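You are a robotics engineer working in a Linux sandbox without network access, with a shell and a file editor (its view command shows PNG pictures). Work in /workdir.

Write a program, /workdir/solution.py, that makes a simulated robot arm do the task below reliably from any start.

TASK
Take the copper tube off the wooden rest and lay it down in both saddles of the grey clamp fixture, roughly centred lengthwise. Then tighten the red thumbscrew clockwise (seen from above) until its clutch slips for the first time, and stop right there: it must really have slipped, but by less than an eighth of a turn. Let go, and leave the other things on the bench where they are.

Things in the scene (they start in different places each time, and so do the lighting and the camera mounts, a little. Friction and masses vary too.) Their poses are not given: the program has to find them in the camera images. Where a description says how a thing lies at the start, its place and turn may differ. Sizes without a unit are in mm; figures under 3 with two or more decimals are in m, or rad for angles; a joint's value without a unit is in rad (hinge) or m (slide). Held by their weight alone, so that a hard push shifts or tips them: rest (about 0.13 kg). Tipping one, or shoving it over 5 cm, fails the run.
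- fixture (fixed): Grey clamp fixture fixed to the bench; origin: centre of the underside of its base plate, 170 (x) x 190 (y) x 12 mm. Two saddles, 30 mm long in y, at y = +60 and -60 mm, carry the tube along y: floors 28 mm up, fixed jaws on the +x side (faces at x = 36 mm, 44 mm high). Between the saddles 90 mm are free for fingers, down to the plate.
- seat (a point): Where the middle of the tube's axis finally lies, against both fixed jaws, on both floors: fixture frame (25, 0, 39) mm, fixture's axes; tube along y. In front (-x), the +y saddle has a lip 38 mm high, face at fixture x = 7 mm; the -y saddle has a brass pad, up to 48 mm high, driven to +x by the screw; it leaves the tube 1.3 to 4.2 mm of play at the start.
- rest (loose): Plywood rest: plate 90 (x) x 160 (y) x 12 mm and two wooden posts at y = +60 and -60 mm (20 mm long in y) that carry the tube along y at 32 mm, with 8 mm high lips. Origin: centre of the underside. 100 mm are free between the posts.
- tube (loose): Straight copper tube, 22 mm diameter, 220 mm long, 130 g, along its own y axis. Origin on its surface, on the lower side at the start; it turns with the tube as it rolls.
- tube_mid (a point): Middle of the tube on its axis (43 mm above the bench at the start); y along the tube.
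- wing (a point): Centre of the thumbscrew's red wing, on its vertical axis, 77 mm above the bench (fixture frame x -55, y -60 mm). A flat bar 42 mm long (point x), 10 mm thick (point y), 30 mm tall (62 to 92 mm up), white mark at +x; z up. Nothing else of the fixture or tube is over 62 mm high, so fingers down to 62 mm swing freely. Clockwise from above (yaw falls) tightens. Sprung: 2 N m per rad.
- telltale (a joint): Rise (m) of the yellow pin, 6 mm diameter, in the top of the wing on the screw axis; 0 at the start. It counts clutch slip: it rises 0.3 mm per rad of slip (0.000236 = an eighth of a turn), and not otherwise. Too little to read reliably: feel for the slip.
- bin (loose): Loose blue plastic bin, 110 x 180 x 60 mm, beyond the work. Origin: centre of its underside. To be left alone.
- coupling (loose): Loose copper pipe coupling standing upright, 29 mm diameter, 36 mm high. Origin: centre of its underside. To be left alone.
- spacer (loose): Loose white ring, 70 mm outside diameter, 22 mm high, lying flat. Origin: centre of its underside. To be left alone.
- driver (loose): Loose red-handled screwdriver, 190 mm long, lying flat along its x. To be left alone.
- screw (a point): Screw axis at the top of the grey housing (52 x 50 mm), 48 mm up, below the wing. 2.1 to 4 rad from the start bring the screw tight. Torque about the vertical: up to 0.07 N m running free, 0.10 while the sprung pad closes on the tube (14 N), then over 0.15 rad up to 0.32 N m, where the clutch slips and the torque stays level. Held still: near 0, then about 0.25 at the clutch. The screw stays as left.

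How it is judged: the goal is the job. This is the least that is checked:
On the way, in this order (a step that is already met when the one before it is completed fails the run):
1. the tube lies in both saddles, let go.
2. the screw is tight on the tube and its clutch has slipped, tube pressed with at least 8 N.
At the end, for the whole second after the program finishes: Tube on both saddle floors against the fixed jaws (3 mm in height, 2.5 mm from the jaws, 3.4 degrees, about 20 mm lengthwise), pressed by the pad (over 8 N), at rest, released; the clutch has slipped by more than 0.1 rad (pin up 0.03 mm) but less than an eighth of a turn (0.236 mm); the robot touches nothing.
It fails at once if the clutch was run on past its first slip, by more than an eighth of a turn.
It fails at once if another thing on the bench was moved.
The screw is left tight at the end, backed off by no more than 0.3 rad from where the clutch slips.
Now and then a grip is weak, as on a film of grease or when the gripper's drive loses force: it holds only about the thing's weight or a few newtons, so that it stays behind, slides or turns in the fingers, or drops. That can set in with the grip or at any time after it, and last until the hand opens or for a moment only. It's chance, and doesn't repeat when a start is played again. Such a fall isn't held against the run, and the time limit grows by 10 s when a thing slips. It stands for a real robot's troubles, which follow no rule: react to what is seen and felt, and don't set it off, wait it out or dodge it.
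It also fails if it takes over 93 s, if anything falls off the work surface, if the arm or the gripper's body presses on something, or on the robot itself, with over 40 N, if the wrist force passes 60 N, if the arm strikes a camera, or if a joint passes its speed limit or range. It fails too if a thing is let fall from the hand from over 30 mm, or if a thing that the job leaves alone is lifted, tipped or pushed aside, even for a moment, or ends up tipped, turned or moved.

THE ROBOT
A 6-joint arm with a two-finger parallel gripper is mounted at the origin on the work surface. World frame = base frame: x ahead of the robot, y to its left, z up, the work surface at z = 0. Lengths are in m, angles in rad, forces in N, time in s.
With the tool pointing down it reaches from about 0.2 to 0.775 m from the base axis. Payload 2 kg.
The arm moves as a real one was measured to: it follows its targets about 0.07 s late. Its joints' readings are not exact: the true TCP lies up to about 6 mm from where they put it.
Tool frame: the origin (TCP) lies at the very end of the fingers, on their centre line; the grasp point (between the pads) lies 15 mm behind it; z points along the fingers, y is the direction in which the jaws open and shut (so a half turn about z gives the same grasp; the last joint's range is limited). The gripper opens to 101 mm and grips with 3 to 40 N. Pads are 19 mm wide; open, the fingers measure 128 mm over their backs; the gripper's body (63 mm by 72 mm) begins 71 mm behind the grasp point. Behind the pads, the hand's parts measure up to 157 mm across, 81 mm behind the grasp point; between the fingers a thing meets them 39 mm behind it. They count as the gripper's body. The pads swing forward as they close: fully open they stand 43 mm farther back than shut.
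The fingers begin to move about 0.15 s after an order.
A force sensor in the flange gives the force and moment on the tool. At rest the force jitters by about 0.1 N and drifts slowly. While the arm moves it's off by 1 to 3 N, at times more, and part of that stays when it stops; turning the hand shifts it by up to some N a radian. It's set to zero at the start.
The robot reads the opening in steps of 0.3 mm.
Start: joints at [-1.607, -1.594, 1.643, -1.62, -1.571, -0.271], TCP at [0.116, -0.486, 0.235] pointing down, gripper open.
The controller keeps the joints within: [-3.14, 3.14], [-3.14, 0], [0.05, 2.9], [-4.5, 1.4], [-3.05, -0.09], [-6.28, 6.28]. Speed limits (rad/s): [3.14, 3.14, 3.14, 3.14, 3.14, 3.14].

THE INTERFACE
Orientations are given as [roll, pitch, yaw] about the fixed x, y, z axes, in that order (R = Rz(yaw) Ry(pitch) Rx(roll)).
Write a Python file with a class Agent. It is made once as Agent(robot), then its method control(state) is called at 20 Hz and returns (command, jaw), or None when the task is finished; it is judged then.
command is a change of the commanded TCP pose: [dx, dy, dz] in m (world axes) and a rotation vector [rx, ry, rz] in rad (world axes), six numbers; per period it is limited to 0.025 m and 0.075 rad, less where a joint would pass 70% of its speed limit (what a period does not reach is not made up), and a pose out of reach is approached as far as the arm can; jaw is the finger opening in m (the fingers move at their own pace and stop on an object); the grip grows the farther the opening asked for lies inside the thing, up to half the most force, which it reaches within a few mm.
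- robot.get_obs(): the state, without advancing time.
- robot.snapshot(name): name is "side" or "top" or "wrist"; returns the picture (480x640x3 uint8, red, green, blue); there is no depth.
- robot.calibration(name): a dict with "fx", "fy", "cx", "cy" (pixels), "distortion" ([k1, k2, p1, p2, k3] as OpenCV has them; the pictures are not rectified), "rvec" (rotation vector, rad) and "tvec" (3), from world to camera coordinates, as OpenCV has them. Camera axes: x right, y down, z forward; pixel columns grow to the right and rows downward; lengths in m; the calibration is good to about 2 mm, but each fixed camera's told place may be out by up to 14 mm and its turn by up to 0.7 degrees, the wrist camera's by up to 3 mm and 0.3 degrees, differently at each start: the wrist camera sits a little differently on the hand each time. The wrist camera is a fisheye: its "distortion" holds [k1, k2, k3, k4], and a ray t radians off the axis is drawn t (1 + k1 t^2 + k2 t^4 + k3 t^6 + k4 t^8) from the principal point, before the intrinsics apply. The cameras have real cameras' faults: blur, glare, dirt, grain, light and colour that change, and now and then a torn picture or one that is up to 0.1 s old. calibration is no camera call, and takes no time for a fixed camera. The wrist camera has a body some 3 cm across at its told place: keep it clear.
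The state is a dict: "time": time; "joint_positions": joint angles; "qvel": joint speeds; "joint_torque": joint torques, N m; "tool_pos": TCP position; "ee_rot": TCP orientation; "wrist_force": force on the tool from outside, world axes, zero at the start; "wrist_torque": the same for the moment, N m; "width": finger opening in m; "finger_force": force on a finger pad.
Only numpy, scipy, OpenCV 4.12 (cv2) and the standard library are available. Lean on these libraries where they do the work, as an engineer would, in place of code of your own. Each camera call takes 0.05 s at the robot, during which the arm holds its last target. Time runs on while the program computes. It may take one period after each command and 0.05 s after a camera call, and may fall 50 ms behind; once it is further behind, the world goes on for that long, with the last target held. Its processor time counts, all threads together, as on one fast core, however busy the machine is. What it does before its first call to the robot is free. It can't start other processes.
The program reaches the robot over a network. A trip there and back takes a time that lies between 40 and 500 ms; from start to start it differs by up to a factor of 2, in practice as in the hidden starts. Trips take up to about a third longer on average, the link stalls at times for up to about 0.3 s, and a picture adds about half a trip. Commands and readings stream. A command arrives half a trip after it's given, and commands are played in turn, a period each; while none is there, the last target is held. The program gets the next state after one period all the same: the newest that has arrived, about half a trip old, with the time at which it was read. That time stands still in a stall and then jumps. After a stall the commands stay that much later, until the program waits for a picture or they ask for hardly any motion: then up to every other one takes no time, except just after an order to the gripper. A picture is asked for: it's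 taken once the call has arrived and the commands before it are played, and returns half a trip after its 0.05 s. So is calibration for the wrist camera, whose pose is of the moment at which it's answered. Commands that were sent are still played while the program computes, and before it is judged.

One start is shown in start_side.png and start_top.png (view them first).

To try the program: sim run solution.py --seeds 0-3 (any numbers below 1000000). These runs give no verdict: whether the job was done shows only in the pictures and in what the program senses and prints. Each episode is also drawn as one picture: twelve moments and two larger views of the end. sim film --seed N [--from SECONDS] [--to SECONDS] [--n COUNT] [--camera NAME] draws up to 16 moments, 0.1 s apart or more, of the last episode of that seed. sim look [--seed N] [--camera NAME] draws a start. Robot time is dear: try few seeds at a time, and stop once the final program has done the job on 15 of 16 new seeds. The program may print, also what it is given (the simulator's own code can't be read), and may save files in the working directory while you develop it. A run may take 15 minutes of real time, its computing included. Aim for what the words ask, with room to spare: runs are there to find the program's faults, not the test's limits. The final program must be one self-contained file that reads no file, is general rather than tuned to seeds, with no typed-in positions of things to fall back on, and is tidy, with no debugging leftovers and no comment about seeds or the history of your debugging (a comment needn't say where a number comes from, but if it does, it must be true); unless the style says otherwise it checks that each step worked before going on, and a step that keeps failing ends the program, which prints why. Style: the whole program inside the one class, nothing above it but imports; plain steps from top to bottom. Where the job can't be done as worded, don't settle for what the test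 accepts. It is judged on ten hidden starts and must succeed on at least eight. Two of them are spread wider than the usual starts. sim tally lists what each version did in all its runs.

View /workdir/start_side.png

View /workdir/start_top.png

```bash
cd /workdir; ls -la; sim --help; sim run --help; sim look --help; sim film --help; nproc; python3 -V
```

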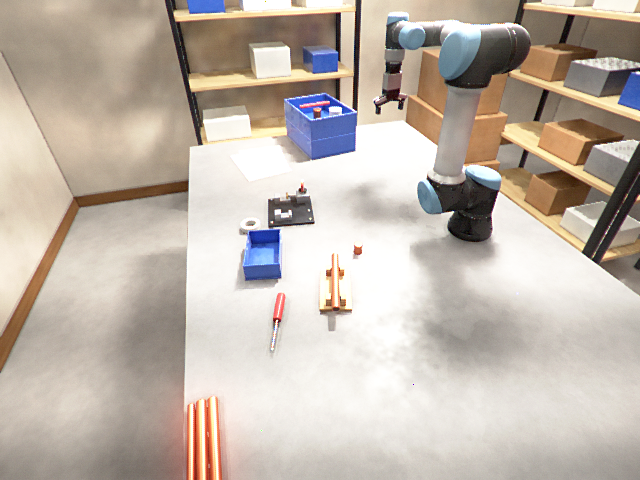

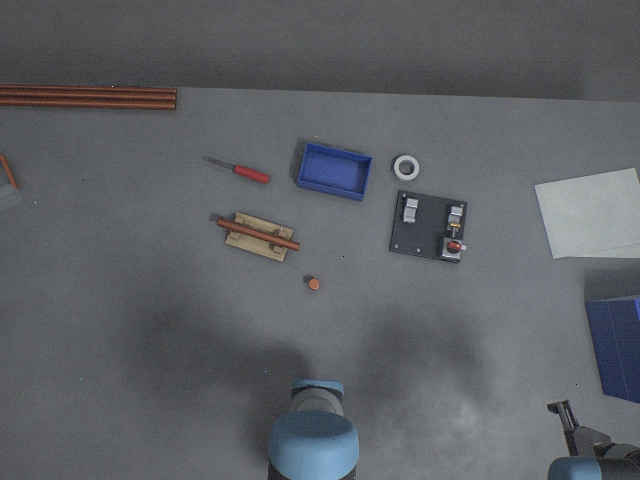

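```text
total 940
drwxr-xr-x  3 agent agent   4096 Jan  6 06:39 .
drwxr-xr-x 23 root  root    4096 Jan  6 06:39 ..
drwxr-xr-x  2 agent agent   4096 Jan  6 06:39 pics
-rw-r--r--  1 agent agent 452311 Jan  1  1970 start_side.png
-rw-r--r--  1 agent agent 494444 Jan  1  1970 start_top.png
usage: sim [-h] {run,look,film,tally} ...

positional arguments:
  {run,look,film,tally}

options:
  -h, --help            show this help message and exit
usage: sim run [-h] [--seeds SEEDS] [--film] program

positional arguments:
  program

options:
  -h, --help     show this help message and exit
  --seeds SEEDS
  --film
usage: sim look [-h] [--seed SEED] [--camera CAMERA]

options:
  -h, --help       show this help message and exit
  --seed SEED
  --camera CAMERA
usage: sim film [-h] [--seed SEED] [--from START] [--to STOP] [--n N]
                [--camera CAMERA]

options:
  -h, --help       show this help message and exit
  --seed SEED
  --from START
  --to STOP
  --n N
  --camera CAMERA
4
Python 3.13.15
```

```bash
cd /workdir; for s in 1 2 3 4 5 6 7 8; do sim look --seed $s --camera top; done; sim look --seed 1 --camera wrist; ls pics; sim tally
```

```text
picture: /workdir/pics/look_1.png
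picture: /workdir/pics/look_2.png
picture: /workdir/pics/look_3.png
picture: /workdir/pics/look_4.png
picture: /workdir/pics/look_5.png
picture: /workdir/pics/look_6.png
picture: /workdir/pics/look_7.png
picture: /workdir/pics/look_8.png
picture: /workdir/pics/look_9.png
look_1.png
look_2.png
look_3.png
look_4.png
look_5.png
look_6.png
look_7.png
look_8.png
look_9.png
no runs yet
```

```bash
cd /workdir; python3 -c "
import cv2,numpy as np
im=[cv2.imread(f'pics/look_{i}.png') for i in range(1,10)]
print([i.shape for i in im])
cv2.imwrite('m.png',np.vstack([np.hstack(im[i:i+3]) for i in (0,3,6)]))"
```

View /workdir/m.png

```text
[(480, 640, 3), (480, 640, 3), (480, 640, 3), (480, 640, 3), (480, 640, 3), (480, 640, 3), (480, 640, 3), (480, 640, 3), (480, 640, 3)]
```

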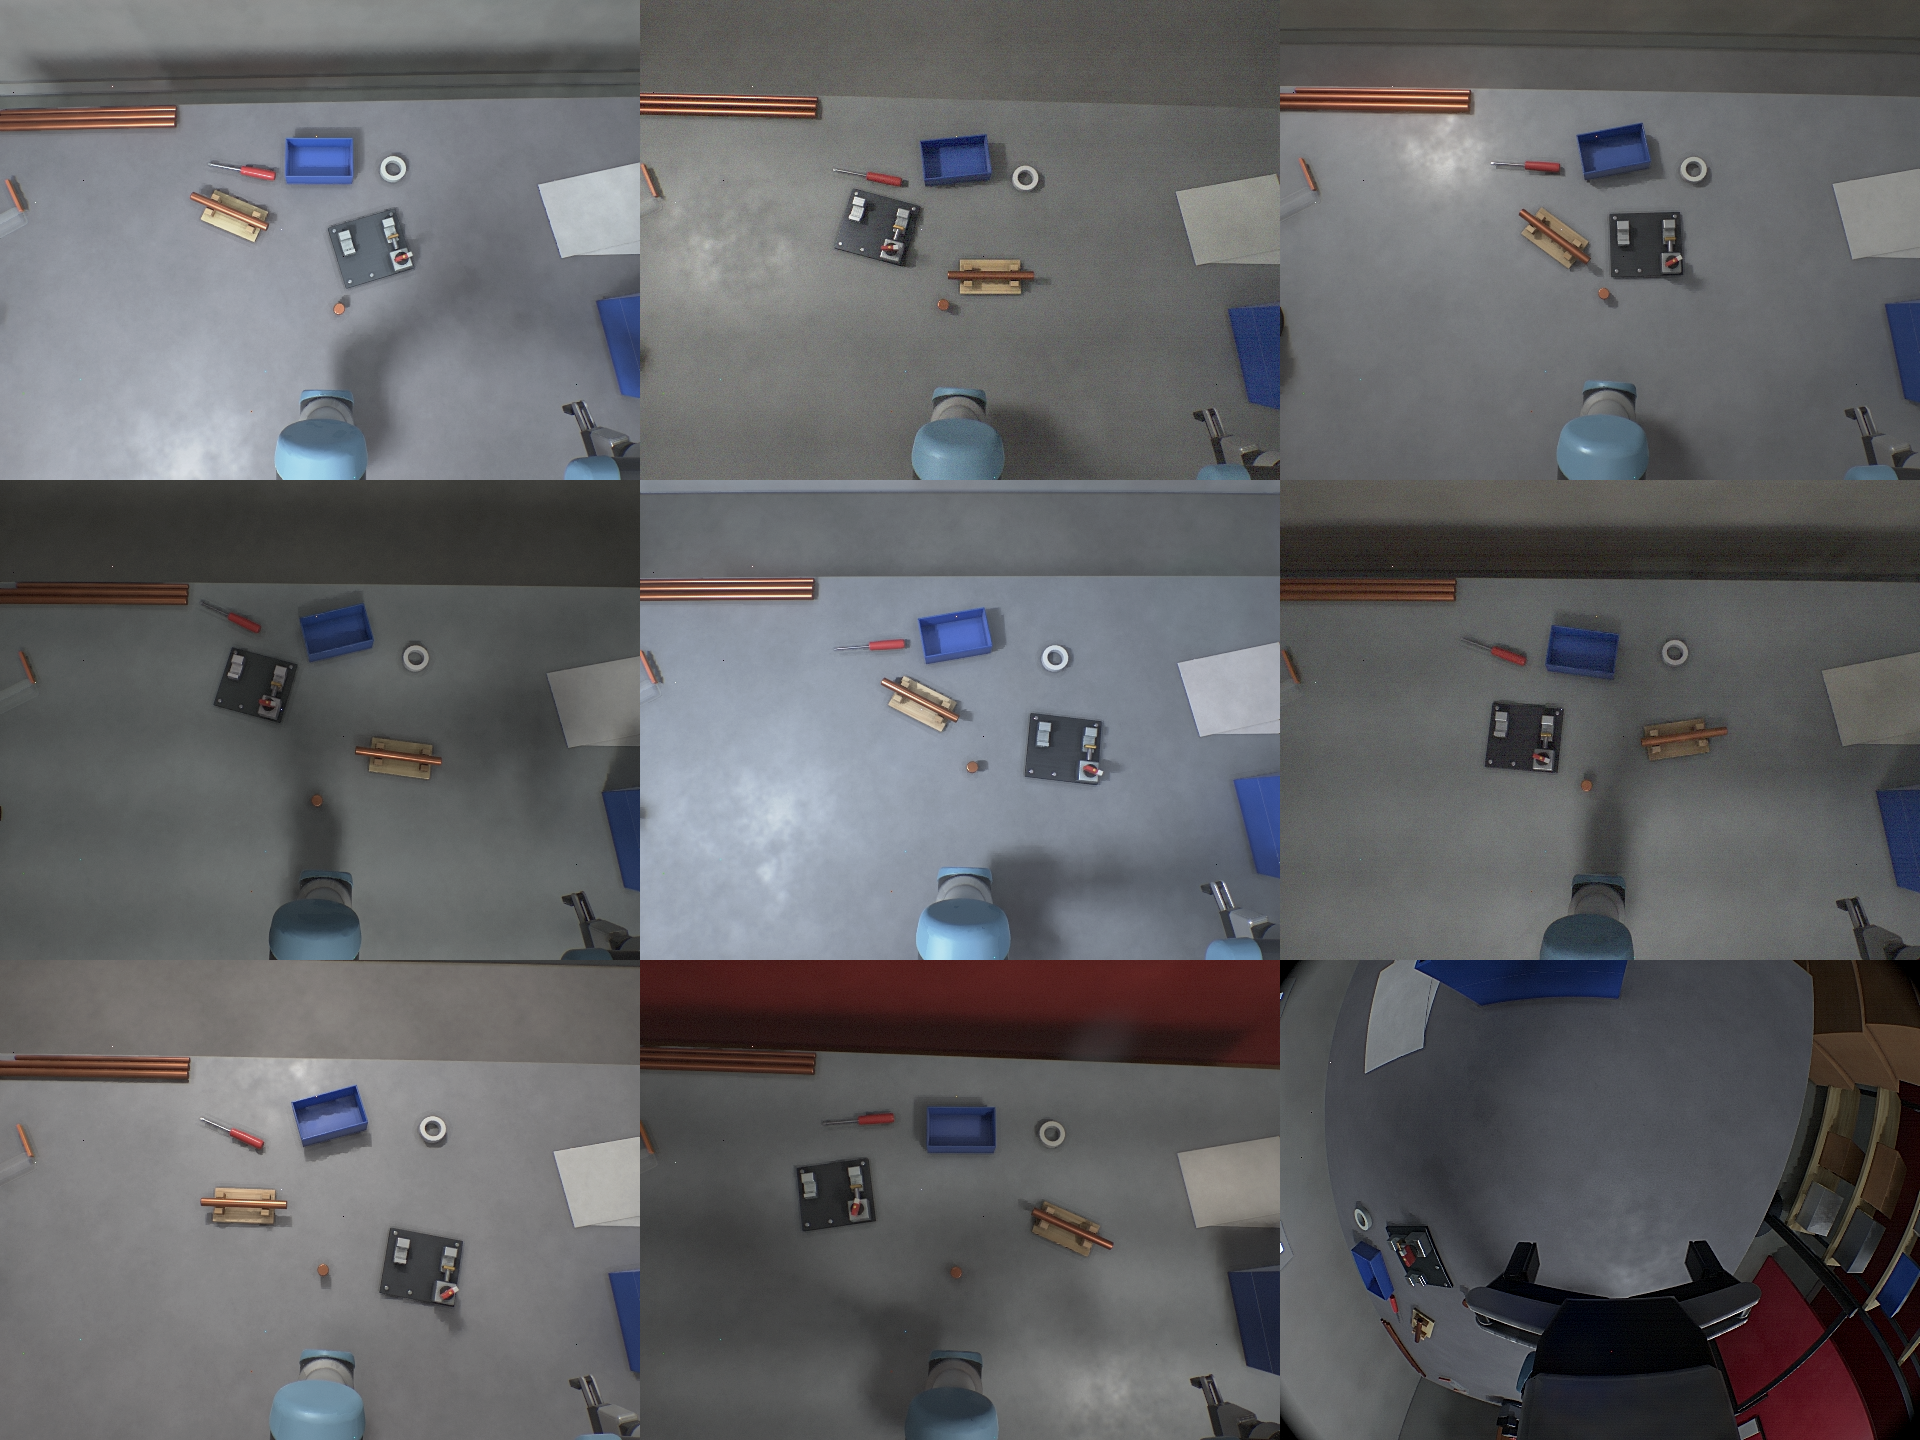

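```bash
cd /workdir; mkdir -p d; cat > e0.py <<'E'
import numpy as np, cv2, pickle, time
from scipy.spatial.transform import Rotation as R
class Agent:
    def __init__(s, robot): s.r=robot
    def control(s, st):
        np.set_printoptions(precision=4,suppress=True)
        print(st)
        for n in ('top','side','wrist'):
            c=s.r.calibration(n); print(n,c, s.r.get_obs()['time'])
            Rc=R.from_rotvec(c['rvec']).as_matrix(); p=-Rc.T@np.array(c['tvec']); print(p,Rc.T)
        Rt=R.from_euler('xyz',st['ee_rot']).as_matrix()
        print(Rt); print(Rt.T@(p-st['tool_pos']), Rt.T@Rc.T)
        return None
E
sim run e0.py --seeds 1
```

```text
seed 1: ran (1.35 s)
  peaks (forces smoothed over 0.04 s; joint_speed as a share of its limit): {'wrist_N': 0.03, 'joint_speed': 0.0}
  printed:
    {'time': 0.0, 'joint_positions': array([-1.6073, -1.5939,  1.6434, -1.6203, -1.5708, -0.2713]), 'qvel': array([ 0.0003,  0.0009, -0.0016, -0.0009,  0.0029,  0.0018]), 'joint_torque': array([  0.0041, -21.3281, -22.534 ,  -2.4155,   0.0051,   0.0041]), 'tool_pos': array([ 0.1163, -0.4863,  0.235 ]), 'ee_rot': array([ 3.1416, -0.    , -1.336 ]), 'wrist_force': array([0., 0., 0.]), 'wrist_torque': array([0.0112, 0.0075, 0.0042]), 'finger_force': 0.0, 'width': 0.100804}
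    top {'fx': 463.7066666666666, 'fy': 463.8733333333333, 'cx': 321.42, 'cy': 239.59333333333333, 'distortion': array([ 0.0087, -0.0566, -0.0003,  0.0001,  0.0376]), 'rvec': array([ 2.0985, -2.1419,  0.1894]), 'tvec': array([0.026 , 0.5497, 1.1409])} 0.0
    [0.3295 0.0076 1.2231] [[-0.0196 -0.9825  0.185 ]
     [-0.9998  0.021   0.006 ]
     [-0.0098 -0.1848 -0.9827]]
    side {'fx': 366.18, 'fy': 366.23, 'cx': 321.49, 'cy': 235.12, 'distortion': array([-0.033 ,  0.0374,  0.0003, -0.0001, -0.013 ]), 'rvec': array([ 0.3716,  2.7013, -1.3388]), 'tvec': array([ 0.531 , -0.0323,  1.312 ])} 0.0
    [0.7799 0.8883 0.7791] [[-0.9648  0.1713 -0.1997]
     [ 0.2627  0.5827 -0.7691]
     [-0.0154 -0.7944 -0.6072]]
    wrist {'fx': 247.42800000000003, 'fy': 247.496, 'cx': 318.264, 'cy': 241.052, 'distortion': array([-0.0237,  0.0026, -0.002 ,  0.0001]), 'rvec': array([-0.3546,  2.9939,  0.6723]), 'tvec': array([0.012 , 0.3655, 0.6258])} 0.025
    [ 0.1519 -0.5785  0.4094] [[-0.9723 -0.2109 -0.101 ]
     [-0.2338  0.879   0.4155]
     [ 0.0012  0.4277 -0.9039]]
    [[ 0.2326 -0.9726 -0.    ]
     [-0.9726 -0.2326 -0.    ]
     [ 0.      0.     -1.    ]]
    [ 0.098  -0.0132 -0.1744] [[ 0.0012 -0.9039 -0.4277]
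     [ 1.      0.0006  0.0016]
     [-0.0012 -0.4277  0.9039]]
1 run
```

```bash
cd /workdir; mkdir -p tops; for s in $(seq 0 39); do p=$(sim look --seed $s --camera top | awk '{print $2}'); mv $p tops/$s.png; done
cat > bev.py <<'E'
import numpy as np, cv2
cal={'fx': 463.7066666666666, 'fy': 463.8733333333333, 'cx': 321.42, 'cy': 239.59333333333333, 'distortion': np.array([ 0.0087, -0.0566, -0.0003,  0.0001,  0.0376]), 'rvec': np.array([ 2.0985, -2.1419,  0.1894]), 'tvec': np.array([0.026 , 0.5497, 1.1409])}
K=np.array([[cal['fx'],0,cal['cx']],[0,cal['fy'],cal['cy']],[0,0,1]])
X,Y=np.meshgrid(np.arange(.85,.15,-.002),np.arange(.5,-.5,-.002),indexing='ij')
uv=cv2.projectPoints(np.dstack([X,Y,X*0+.02]).reshape(-1,3),cal['rvec'],cal['tvec'],K,cal['distortion'])[0].reshape(*X.shape,2).astype('f4')
o=[cv2.resize(cv2.remap(cv2.imread(f'tops/{i}.png'),uv,None,1),None,fx=.75,fy=.75,interpolation=cv2.INTER_AREA) for i in range(10,40)]
cv2.imwrite('m.png',np.vstack([np.hstack(o[i:i+5]) for i in range(0,30,5)]))
E
python3 bev.py
```

View /workdir/m.png

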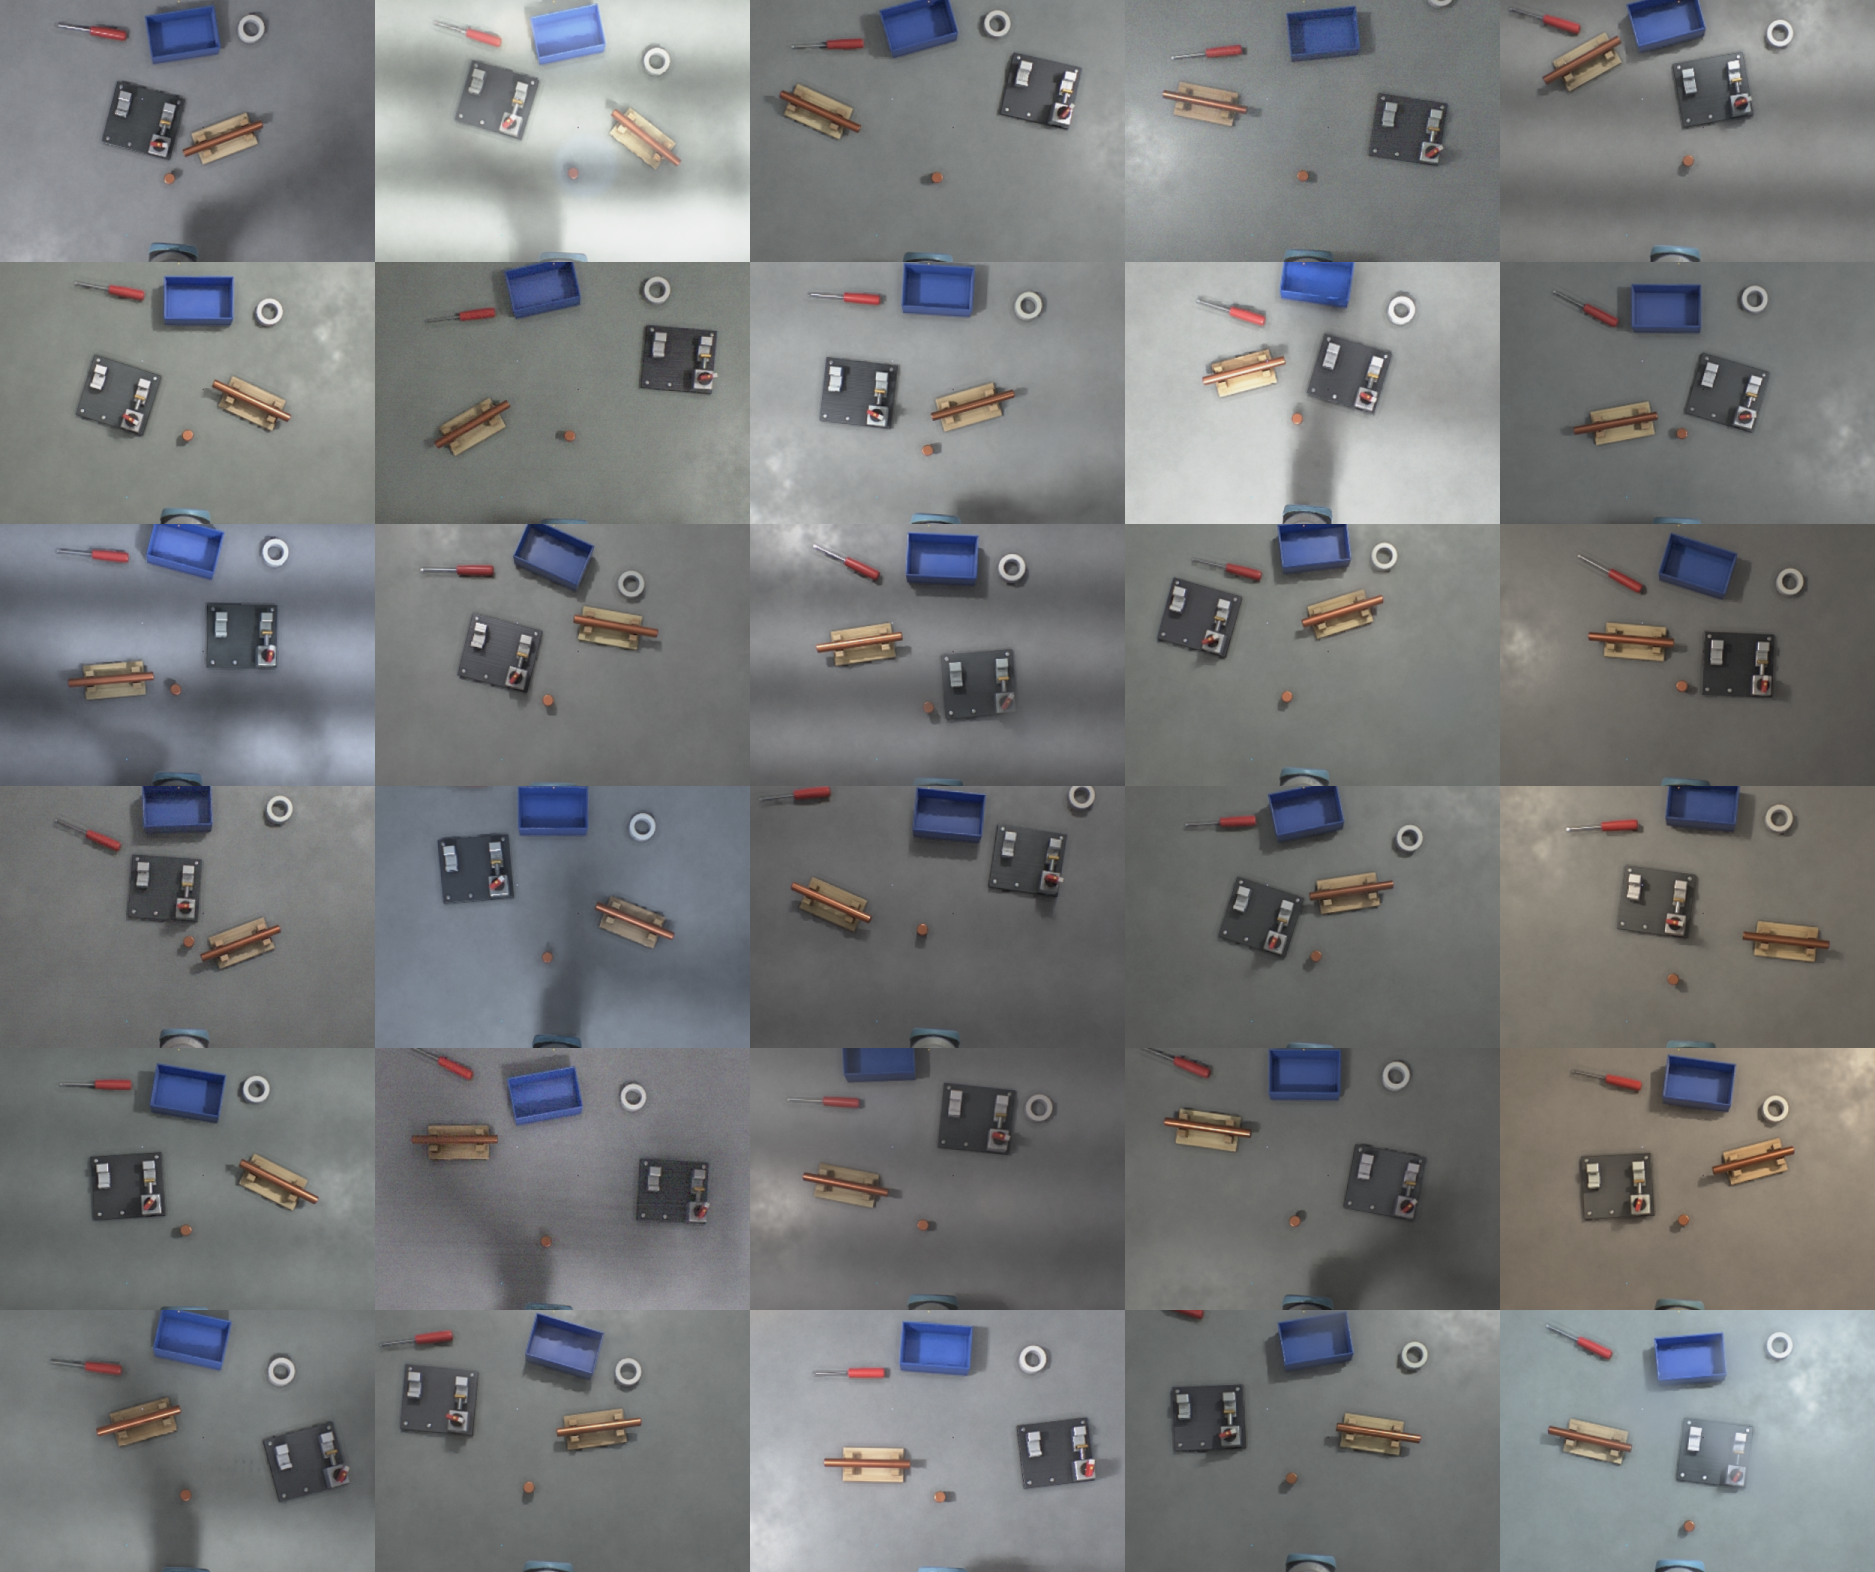

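```bash
cd /workdir; cat > coarse.py <<'E'
import numpy as np, cv2, time
def bev(img,cal,z,px=.004):
    K=np.array([[cal['fx'],0,cal['cx']],[0,cal['fy'],cal['cy']],[0,0,1]])
    X,Y=np.meshgrid(np.arange(.1,.9,px),np.arange(-.6,.6,px))
    uv=cv2.projectPoints(np.dstack([X,Y,X*0+z]).reshape(-1,3),cal['rvec'],cal['tvec'],K,cal['distortion'])[0].reshape(*X.shape,2).astype('f4')
    return cv2.remap(cv2.GaussianBlur(img,(0,0),.8),uv,None,1,borderMode=cv2.BORDER_REPLICATE).astype('f4')+8
def match(m,boxes,yaws,half,px=.004):
    n=int(half/px); X,Y=np.meshgrid(*[np.arange(-n,n+1)*px]*2); best=(-1,)
    for a in yaws:
        x=X*np.cos(a)+Y*np.sin(a); y=-X*np.sin(a)+Y*np.cos(a); t=np.zeros(X.shape,'f4')
        for cx,cy,sx,sy,v in boxes: t[(abs(x-cx)<sx/2)&(abs(y-cy)<sy/2)]=v
        _,s,_,(u,v)=cv2.minMaxLoc(cv2.matchTemplate(m,t,cv2.TM_CCOEFF_NORMED))
        best=max(best,(s,.1+(u+n)*px,-.6+(v+n)*px,a))
    return best
def find(img,cal):
    b=bev(img,cal,.025); g=np.log(b.max(2)); g-=cv2.GaussianBlur(g,(0,0),30)
    f=match(g,[(0,0,.17,.19,-1),(.022,.06,.05,.03,.5),(.022,-.06,.05,.03,.5),(-.055,-.06,.052,.05,.3)],np.radians(np.arange(-180,180,6)),.13)
    b=bev(img,cal,.043); r=np.log(b[...,0]/b[...,1]); r=np.clip(r-np.median(r),0,.5)
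    t=match(r,[(0,0,.022,.22,1)],np.radians(np.arange(-90,90,4)),.125)
    return f,t
if __name__=='__main__':
    from bev import cal
    for i in range(40):
        t0=time.time();f,t=find(cv2.imread(f'tops/{i}.png')[...,::-1].copy(),cal); print(i,np.round(f,2),np.round(t,2),round(time.time()-t0,2))
E
python3 coarse.py
```

```text
0 [ 0.73  0.54  0.16 -0.31] [ 0.78  0.52 -0.22  0.1 ] 0.3
1 [ 0.69  0.54 -0.12  0.31] [ 0.54  0.64  0.26 -0.45] 0.24
2 [ 0.58  0.6   0.24 -0.31] [ 0.8   0.46 -0.06 -0.03] 0.23
3 [ 0.76  0.54 -0.1   0.  ] [ 0.83  0.56  0.14 -0.66] 0.24
4 [ 0.74  0.66  0.19 -0.31] [ 0.81  0.45 -0.18 -0.17] 0.22
5 [ 0.82  0.48 -0.25 -0.1 ] [ 0.77  0.61  0.12 -0.52] 0.23
6 [ 0.83  0.52  0.22 -0.1 ] [ 0.79  0.5  -0.2   0.1 ] 0.24
7 [ 0.76  0.38 -0.24 -0.21] [ 0.74  0.55  0.22 -0.03] 0.23
8 [0.77 0.58 0.35 0.1 ] [ 0.83  0.47 -0.26 -0.45] 0.23
9 [ 0.82  0.53 -0.08  0.21] [0.9  0.45 0.16 0.31] 0.24
10 [ 0.79  0.53  0.12 -0.31] [ 0.84  0.48 -0.09  0.38] 0.23
11 [ 0.78  0.59  0.18 -0.31] [ 0.84  0.48 -0.22 -0.66] 0.24
12 [ 0.56  0.61 -0.28 -0.1 ] [ 0.84  0.55  0.31 -0.45] 0.23
13 [ 0.78  0.5  -0.26 -0.1 ] [ 0.67  0.57  0.28 -0.17] 0.23
14 [ 0.53  0.31 -0.26 -0.73] [0.59 0.68 0.28 0.52] 0.25
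15 [ 0.65  0.5   0.19 -0.31] [ 0.75  0.48 -0.17 -0.45] 0.26
16 [ 0.72  0.59 -0.31  0.  ] [0.85 0.42 0.24 0.52] 0.26
17 [ 0.71  0.5   0.21 -0.1 ] [ 0.79  0.47 -0.1   0.24] 0.19
18 [ 0.77  0.56 -0.1  -0.31] [0.67 0.56 0.18 0.24] 0.17
19 [ 0.67  0.5  -0.11 -0.21] [0.85 0.42 0.19 0.17] 0.17
20 [ 0.69  0.56 -0.15  0.  ] [0.85 0.43 0.2  0.1 ] 0.21
21 [ 0.48  0.51  0.17 -0.21] [ 0.87  0.57 -0.14 -0.17] 0.23
22 [ 0.67  0.42 -0.11  0.1 ] [0.75 0.53 0.2  0.17] 0.18
23 [ 0.63  0.6   0.3  -0.31] [ 0.81  0.61 -0.08  0.31] 0.17
24 [ 0.8   0.48 -0.14  0.  ] [ 0.83  0.54  0.15 -0.1 ] 0.2
25 [ 0.63  0.58  0.06 -0.1 ] [ 0.83  0.43 -0.14  0.38] 0.19
26 [0.8  0.63 0.23 0.1 ] [ 0.82  0.49 -0.19 -0.38] 0.19
27 [ 0.51  0.63 -0.23  2.93] [ 0.82  0.54  0.28 -0.38] 0.29
28 [ 0.7   0.5   0.14 -0.31] [ 0.79  0.57 -0.1   0.17] 0.26
29 [ 0.58  0.54  0.08 -0.1 ] [ 0.84  0.44 -0.26 -0.1 ] 0.25
30 [0.75 0.48 0.16 0.1 ] [ 0.81  0.49 -0.24 -0.45] 0.26
31 [ 0.76  0.47 -0.3   0.  ] [0.78 0.6  0.28 0.03] 0.27
32 [ 0.72  0.66 -0.1  -0.1 ] [ 0.87  0.48  0.24 -0.17] 0.28
33 [ 0.59  0.5  -0.19 -0.21] [ 0.77  0.63  0.28 -0.17] 0.28
34 [0.68 0.48 0.19 0.1 ] [ 0.82  0.55 -0.17  0.24] 0.18
35 [ 0.67  0.45 -0.32  0.21] [0.74 0.55 0.13 0.24] 0.27
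36 [ 0.54  0.62  0.33 -0.1 ] [ 0.72  0.54 -0.1   0.1 ] 0.26
37 [ 0.79  0.47 -0.32  0.1 ] [ 0.85  0.44  0.18 -0.03] 0.26
38 [0.62 0.56 0.28 0.1 ] [ 0.81  0.52 -0.17 -0.17] 0.27
39 [ 0.56  0.47 -0.07 -0.1 ] [ 0.83  0.5   0.26 -0.24] 0.26
```

```bash
cd /workdir; cat > e1.py <<'E'
import numpy as np, cv2, pickle, time, os
from scipy.spatial.transform import Rotation as R
E
sed -n '2,/^if __name/p' coarse.py | head -n -1 >> e1.py
cat >> e1.py <<'E'
class Agent:
    def __init__(s, robot): s.r=robot; s.g=s.run(); s.jaw=.101; s.data=[]
    def control(s, st):
        s.st=st
        c=next(s.g,None)
        return None if c is None else (c,s.jaw)
    def move(s,p,yaw):
        d=np.r_[np.array(p)-s.p,0,0,yaw-s.yaw]
        n=int(max(np.linalg.norm(d[:3])/.015,abs(d[5])/.045,6))+1
        for w in np.diff((1-np.cos(np.linspace(0,np.pi,n+1)))/2): yield d*w
        s.p=np.array(p);s.yaw=yaw
    def wait(s,n):
        for i in range(n): yield np.zeros(6)
    def snap(s,tag):
        yield from s.wait(6)
        t=s.r.get_obs()['time']
        im=s.r.snapshot('wrist'); t1=s.r.get_obs()['time']; c=s.r.calibration('wrist'); o=s.r.get_obs()
        s.data.append(dict(tag=tag,im=im,cal=c,st=o,p=s.p,yaw=s.yaw,f=s.f,t=s.t))
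        Rc=R.from_rotvec(c['rvec']).as_matrix(); p=-Rc.T@np.array(c['tvec']);Rt=R.from_euler('xyz',o['ee_rot']).as_matrix()
        print(tag,t,t1,o['time'],o['tool_pos']-s.p,o['ee_rot'],s.yaw,'mount',Rt.T@(p-o['tool_pos']),R.from_matrix(Rt.T@Rc.T).as_rotvec(),o['wrist_force'],o['wrist_torque'])
    def run(s):
        np.set_printoptions(precision=4,suppress=True,linewidth=250)
        s.p=s.st['tool_pos'].copy(); s.yaw=s.st['ee_rot'][2]
        im=s.r.snapshot('top');cal=s.r.calibration('top')
        f,t=find(im,cal); print(f,t); s.f=f;s.t=t
        s.data.append(dict(tag='top',im=im,cal=cal))
        yield from s.move([f[1],f[2],.2],s.yaw)
        for k in (-1,0,1):
            y=f[3]+k*np.pi/2
            yield from s.move([f[1]-.06*np.cos(y),f[2]-.06*np.sin(y),.09],y)
            yield from s.snap('fix')
        for k in (1,-1):
            y=t[3]+k*np.pi/2
            yield from s.move([t[1]-.06*np.cos(y),t[2]-.06*np.sin(y),.09],y)
            yield from s.snap('tube')
        yield from s.move([t[1],t[2],.12],y)
        for j in (.05,.022,0):
            s.jaw=j
            yield from s.wait(20)
            yield from s.snap('jaw')
        pickle.dump(s.data,open(f'/workdir/d/e1_{f[1]:.2f}_{f[2]:.2f}.pk','wb'))
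E
sim run e1.py --seeds 0-2; ls d
```

```text
seed 0: ran (20.35 s, 0.11 s of it while the program computed)
  peaks (forces smoothed over 0.04 s; joint_speed as a share of its limit): {'wrist_N': 3.22, 'joint_speed': 0.49}
  printed:
    (0.7480916380882263, 0.556, 0.136, np.float64(-0.3141592653589793)) (0.7926181554794312, 0.536, -0.248, np.float64(0.17453292519943295))
    fix 3.7167 3.8833 3.9417 [-0. -0. -0.] [ 3.1416 -0.     -1.885 ] -1.8849555921538759 mount [ 0.098  -0.0132 -0.1744] [-0.3476 -0.3454  1.5419] [ 3.8445 -2.1721 -0.6325] [-0.0861 -0.1065  0.0098]
    fix 5.9917 6.125 6.175 [ 0. -0.  0.] [-3.1416 -0.     -0.3142] -0.3141592653589793 mount [ 0.098  -0.0132 -0.1744] [-0.3476 -0.3454  1.5419] [-8.1641 -2.1457 -0.4312] [-0.0792  0.2961  0.0449]
    fix 8.225 8.3583 8.4167 [ 0. -0.  0.] [ 3.1416 -0.      1.2566] 1.2566370614359172 mount [ 0.098  -0.0132 -0.1744] [-0.3476 -0.3454  1.5419] [ -8.002  -14.941   -0.0788] [-0.5301  0.2815  0.1545]
    tube 10.0083 10.175 10.225 [ 0. -0.  0.] [ 3.1416 -0.      1.7453] 1.7453292519943295 mount [ 0.098  -0.0132 -0.1744] [-0.3476 -0.3454  1.5419] [ -4.2505 -17.3205   0.5572] [-0.6083  0.1498  0.1498]
    tube 14.025 14.1583 14.2083 [-0. -0.  0.] [ 3.1416  0.     -1.3963] -1.3962634015954636 mount [ 0.098  -0.0132 -0.1744] [-0.3476 -0.3454  1.5419] [ 0.5318 -0.2309 -0.0081] [-0.0232 -0.0002 -0.006 ]
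    jaw 15.8583 15.9917 16.0417 [ 0. -0.  0.] [-3.1416  0.     -1.3963] -1.3962634015954636 mount [ 0.098  -0.0132 -0.1744] [-0.3476 -0.3454  1.5419] [ 0.2731  0.4118 -0.6443] [0.0172 0.0152 0.0002]
    jaw 17.3417 17.4833 17.5333 [ 0. -0.  0.] [-3.1416 -0.     -1.3963] -1.3962634015954636 mount [ 0.098  -0.0132 -0.1744] [-0.3477 -0.3454  1.5419] [ 0.2714  0.5477 -0.849 ] [ 0.0191  0.0052 -0.0036]
    jaw 18.8333 18.975 19.025 [-0. -0.  0.] [ 3.1416 -0.     -1.3963] -1.3962634015954636 mount [ 0.098  -0.0132 -0.1744] [-0.3476 -0.3454  1.5419] [ 0.2745  0.4509 -0.7937] [0.0032 0.0071 0.008 ]
seed 1: ran (19.52 s, 0.12 s of it while the program computed)
  peaks (forces smoothed over 0.04 s; joint_speed as a share of its limit): {'wrist_N': 2.76, 'joint_speed': 0.55}
  printed:
    (0.6906722187995911, 0.536, -0.11599999999999999, np.float64(0.3141592653589793)) (0.5398927927017212, 0.636, 0.26, np.float64(-0.4537856055185257))
    fix 2.875 3.0167 3.0667 [0. 0. 0.] [-3.1416 -0.     -1.2566] -1.2566370614359172 mount [ 0.098  -0.0132 -0.1744] [-0.3476 -0.3454  1.5419] [-0.0297  0.9014  0.0471] [-0.01    0.0037  0.0061]
    fix 5.1167 5.25 5.3167 [0. 0. 0.] [ 3.1416 -0.      0.3142] 0.3141592653589793 mount [ 0.098  -0.0132 -0.1744] [-0.3476 -0.3454  1.5419] [1.4592 9.2754 0.574 ] [0.0352 0.0068 0.1699]
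    fix 7.3667 7.5 7.55 [ 0. -0.  0.] [3.1416 0.     1.8849] 1.8849555921538759 mount [ 0.098  -0.0132 -0.1744] [-0.3476 -0.3454  1.5419] [-8.4385  9.7085 -0.1153] [0.0448 0.0469 0.1507]
    tube 9.15 9.2833 9.3333 [ 0.  0. -0.] [-3.1416 -0.      1.117 ] 1.117010721276371 mount [ 0.098  -0.0132 -0.1744] [-0.3476 -0.3454  1.5419] [-3.2031 11.0215 -0.3294] [0.0196 0.0331 0.177 ]
    tube 13.1333 13.2583 13.3083 [-0. -0. -0.] [ 3.1416 -0.     -2.0246] -2.0245819323134224 mount [ 0.098  -0.0132 -0.1744] [-0.3476 -0.3454  1.5419] [-3.6627 -1.3624 -0.0767] [-0.0238  0.0364 -0.0336]
    jaw 14.9583 15.0917 15.15 [ 0.  0. -0.] [ 3.1416 -0.     -2.0246] -2.0245819323134224 mount [ 0.098  -0.0132 -0.1744] [-0.3476 -0.3454  1.5419] [-3.4873 -0.3635 -1.0324] [-0.0145  0.0208 -0.0275]
    jaw 16.45 16.6167 16.675 [0. 0. 0.] [ 3.1416  0.     -2.0246] -2.0245819323134224 mount [ 0.098  -0.0132 -0.1744] [-0.3476 -0.3454  1.5419] [-3.6477 -0.3895 -0.9671] [ 0.0001  0.0281 -0.0464]
    jaw 17.975 18.1417 18.1917 [-0.  0. -0.] [ 3.1416 -0.     -2.0246] -2.0245819323134224 mount [ 0.098  -0.0132 -0.1744] [-0.3476 -0.3454  1.542 ] [-3.6366 -0.4033 -0.6787] [-0.0085  0.0257 -0.0324]
seed 2: ran (20.69 s, 0.11 s of it while the program computed)
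  peaks (forces smoothed over 0.04 s; joint_speed as a share of its limit): {'wrist_N': 4.07, 'joint_speed': 0.51}
  printed:
    (0.5675585865974426, 0.608, 0.22000000000000008, np.float64(-0.20943951023931956)) (0.7988253235816956, 0.48, -0.08399999999999996, np.float64(0.03490658503988659))
    fix 4.0333 4.175 4.2417 [ 0. -0.  0.] [ 3.1416 -0.     -1.7803] -1.7802358370342162 mount [ 0.098  -0.0132 -0.1744] [-0.3476 -0.3454  1.5419] [-0.316  -1.5442  0.4   ] [0.0069 0.0208 0.0099]
    fix 6.2917 6.4417 6.5 [-0. -0.  0.] [ 3.1416  0.     -0.2095] -0.20943951023931956 mount [ 0.098  -0.0132 -0.1744] [-0.3476 -0.3454  1.5419] [ 0.4086  2.4033 -0.3448] [-0.0409  0.0223 -0.0073]
    fix 8.55 8.7083 8.775 [-0. -0.  0.] [-3.1416  0.      1.3613] 1.361356816555577 mount [ 0.098  -0.0132 -0.1744] [-0.3476 -0.3454  1.5419] [-3.1485  2.5706 -0.1295] [-0.0309 -0.0019  0.0077]
    tube 10.175 10.3417 10.4 [-0. -0.  0.] [-3.1416 -0.      1.6057] 1.6057029118347832 mount [ 0.098  -0.0132 -0.1744] [-0.3476 -0.3454  1.5419] [-3.3043  2.3297 -0.7623] [-0.0447 -0.0146  0.0225]
    tube 14.2083 14.35 14.4167 [-0. -0.  0.] [ 3.1416 -0.     -1.5359] -1.53588974175501 mount [ 0.098  -0.0132 -0.1744] [-0.3476 -0.3454  1.5419] [ 0.1059 -0.9692 -0.6591] [-0.0027 -0.0026  0.0083]
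    jaw 16.0667 16.2167 16.275 [-0. -0.  0.] [ 3.1416  0.     -1.5359] -1.53588974175501 mount [ 0.098  -0.0132 -0.1744] [-0.3476 -0.3454  1.5419] [-0.5716 -0.0259 -0.063 ] [-0.0051  0.0015  0.0048]
    jaw 17.575 17.725 17.7917 [-0. -0.  0.] [ 3.1416 -0.     -1.5359] -1.53588974175501 mount [ 0.098  -0.0132 -0.1744] [-0.3476 -0.3454  1.5419] [-0.4559  0.1454 -0.0933] [-0.0045  0.0081 -0.0077]
    jaw 18.9667 19.3083 19.3667 [-0.  0.  0.] [-3.1416 -0.     -1.5359] -1.53588974175501 mount [ 0.098  -0.0132 -0.1744] [-0.3477 -0.3454  1.542 ] [-0.3872  0.101  -0.0662] [-0.0068  0.0175 -0.0037]
seed 0 drawn, picture: /workdir/pics/film_4_0.png
seed 1 drawn, picture: /workdir/pics/film_4_1.png
seed 2 drawn, picture: /workdir/pics/film_4_2.png
3 run
e1_0.54_-0.12.pk
e1_0.56_0.14.pk
e1_0.61_0.22.pk
```

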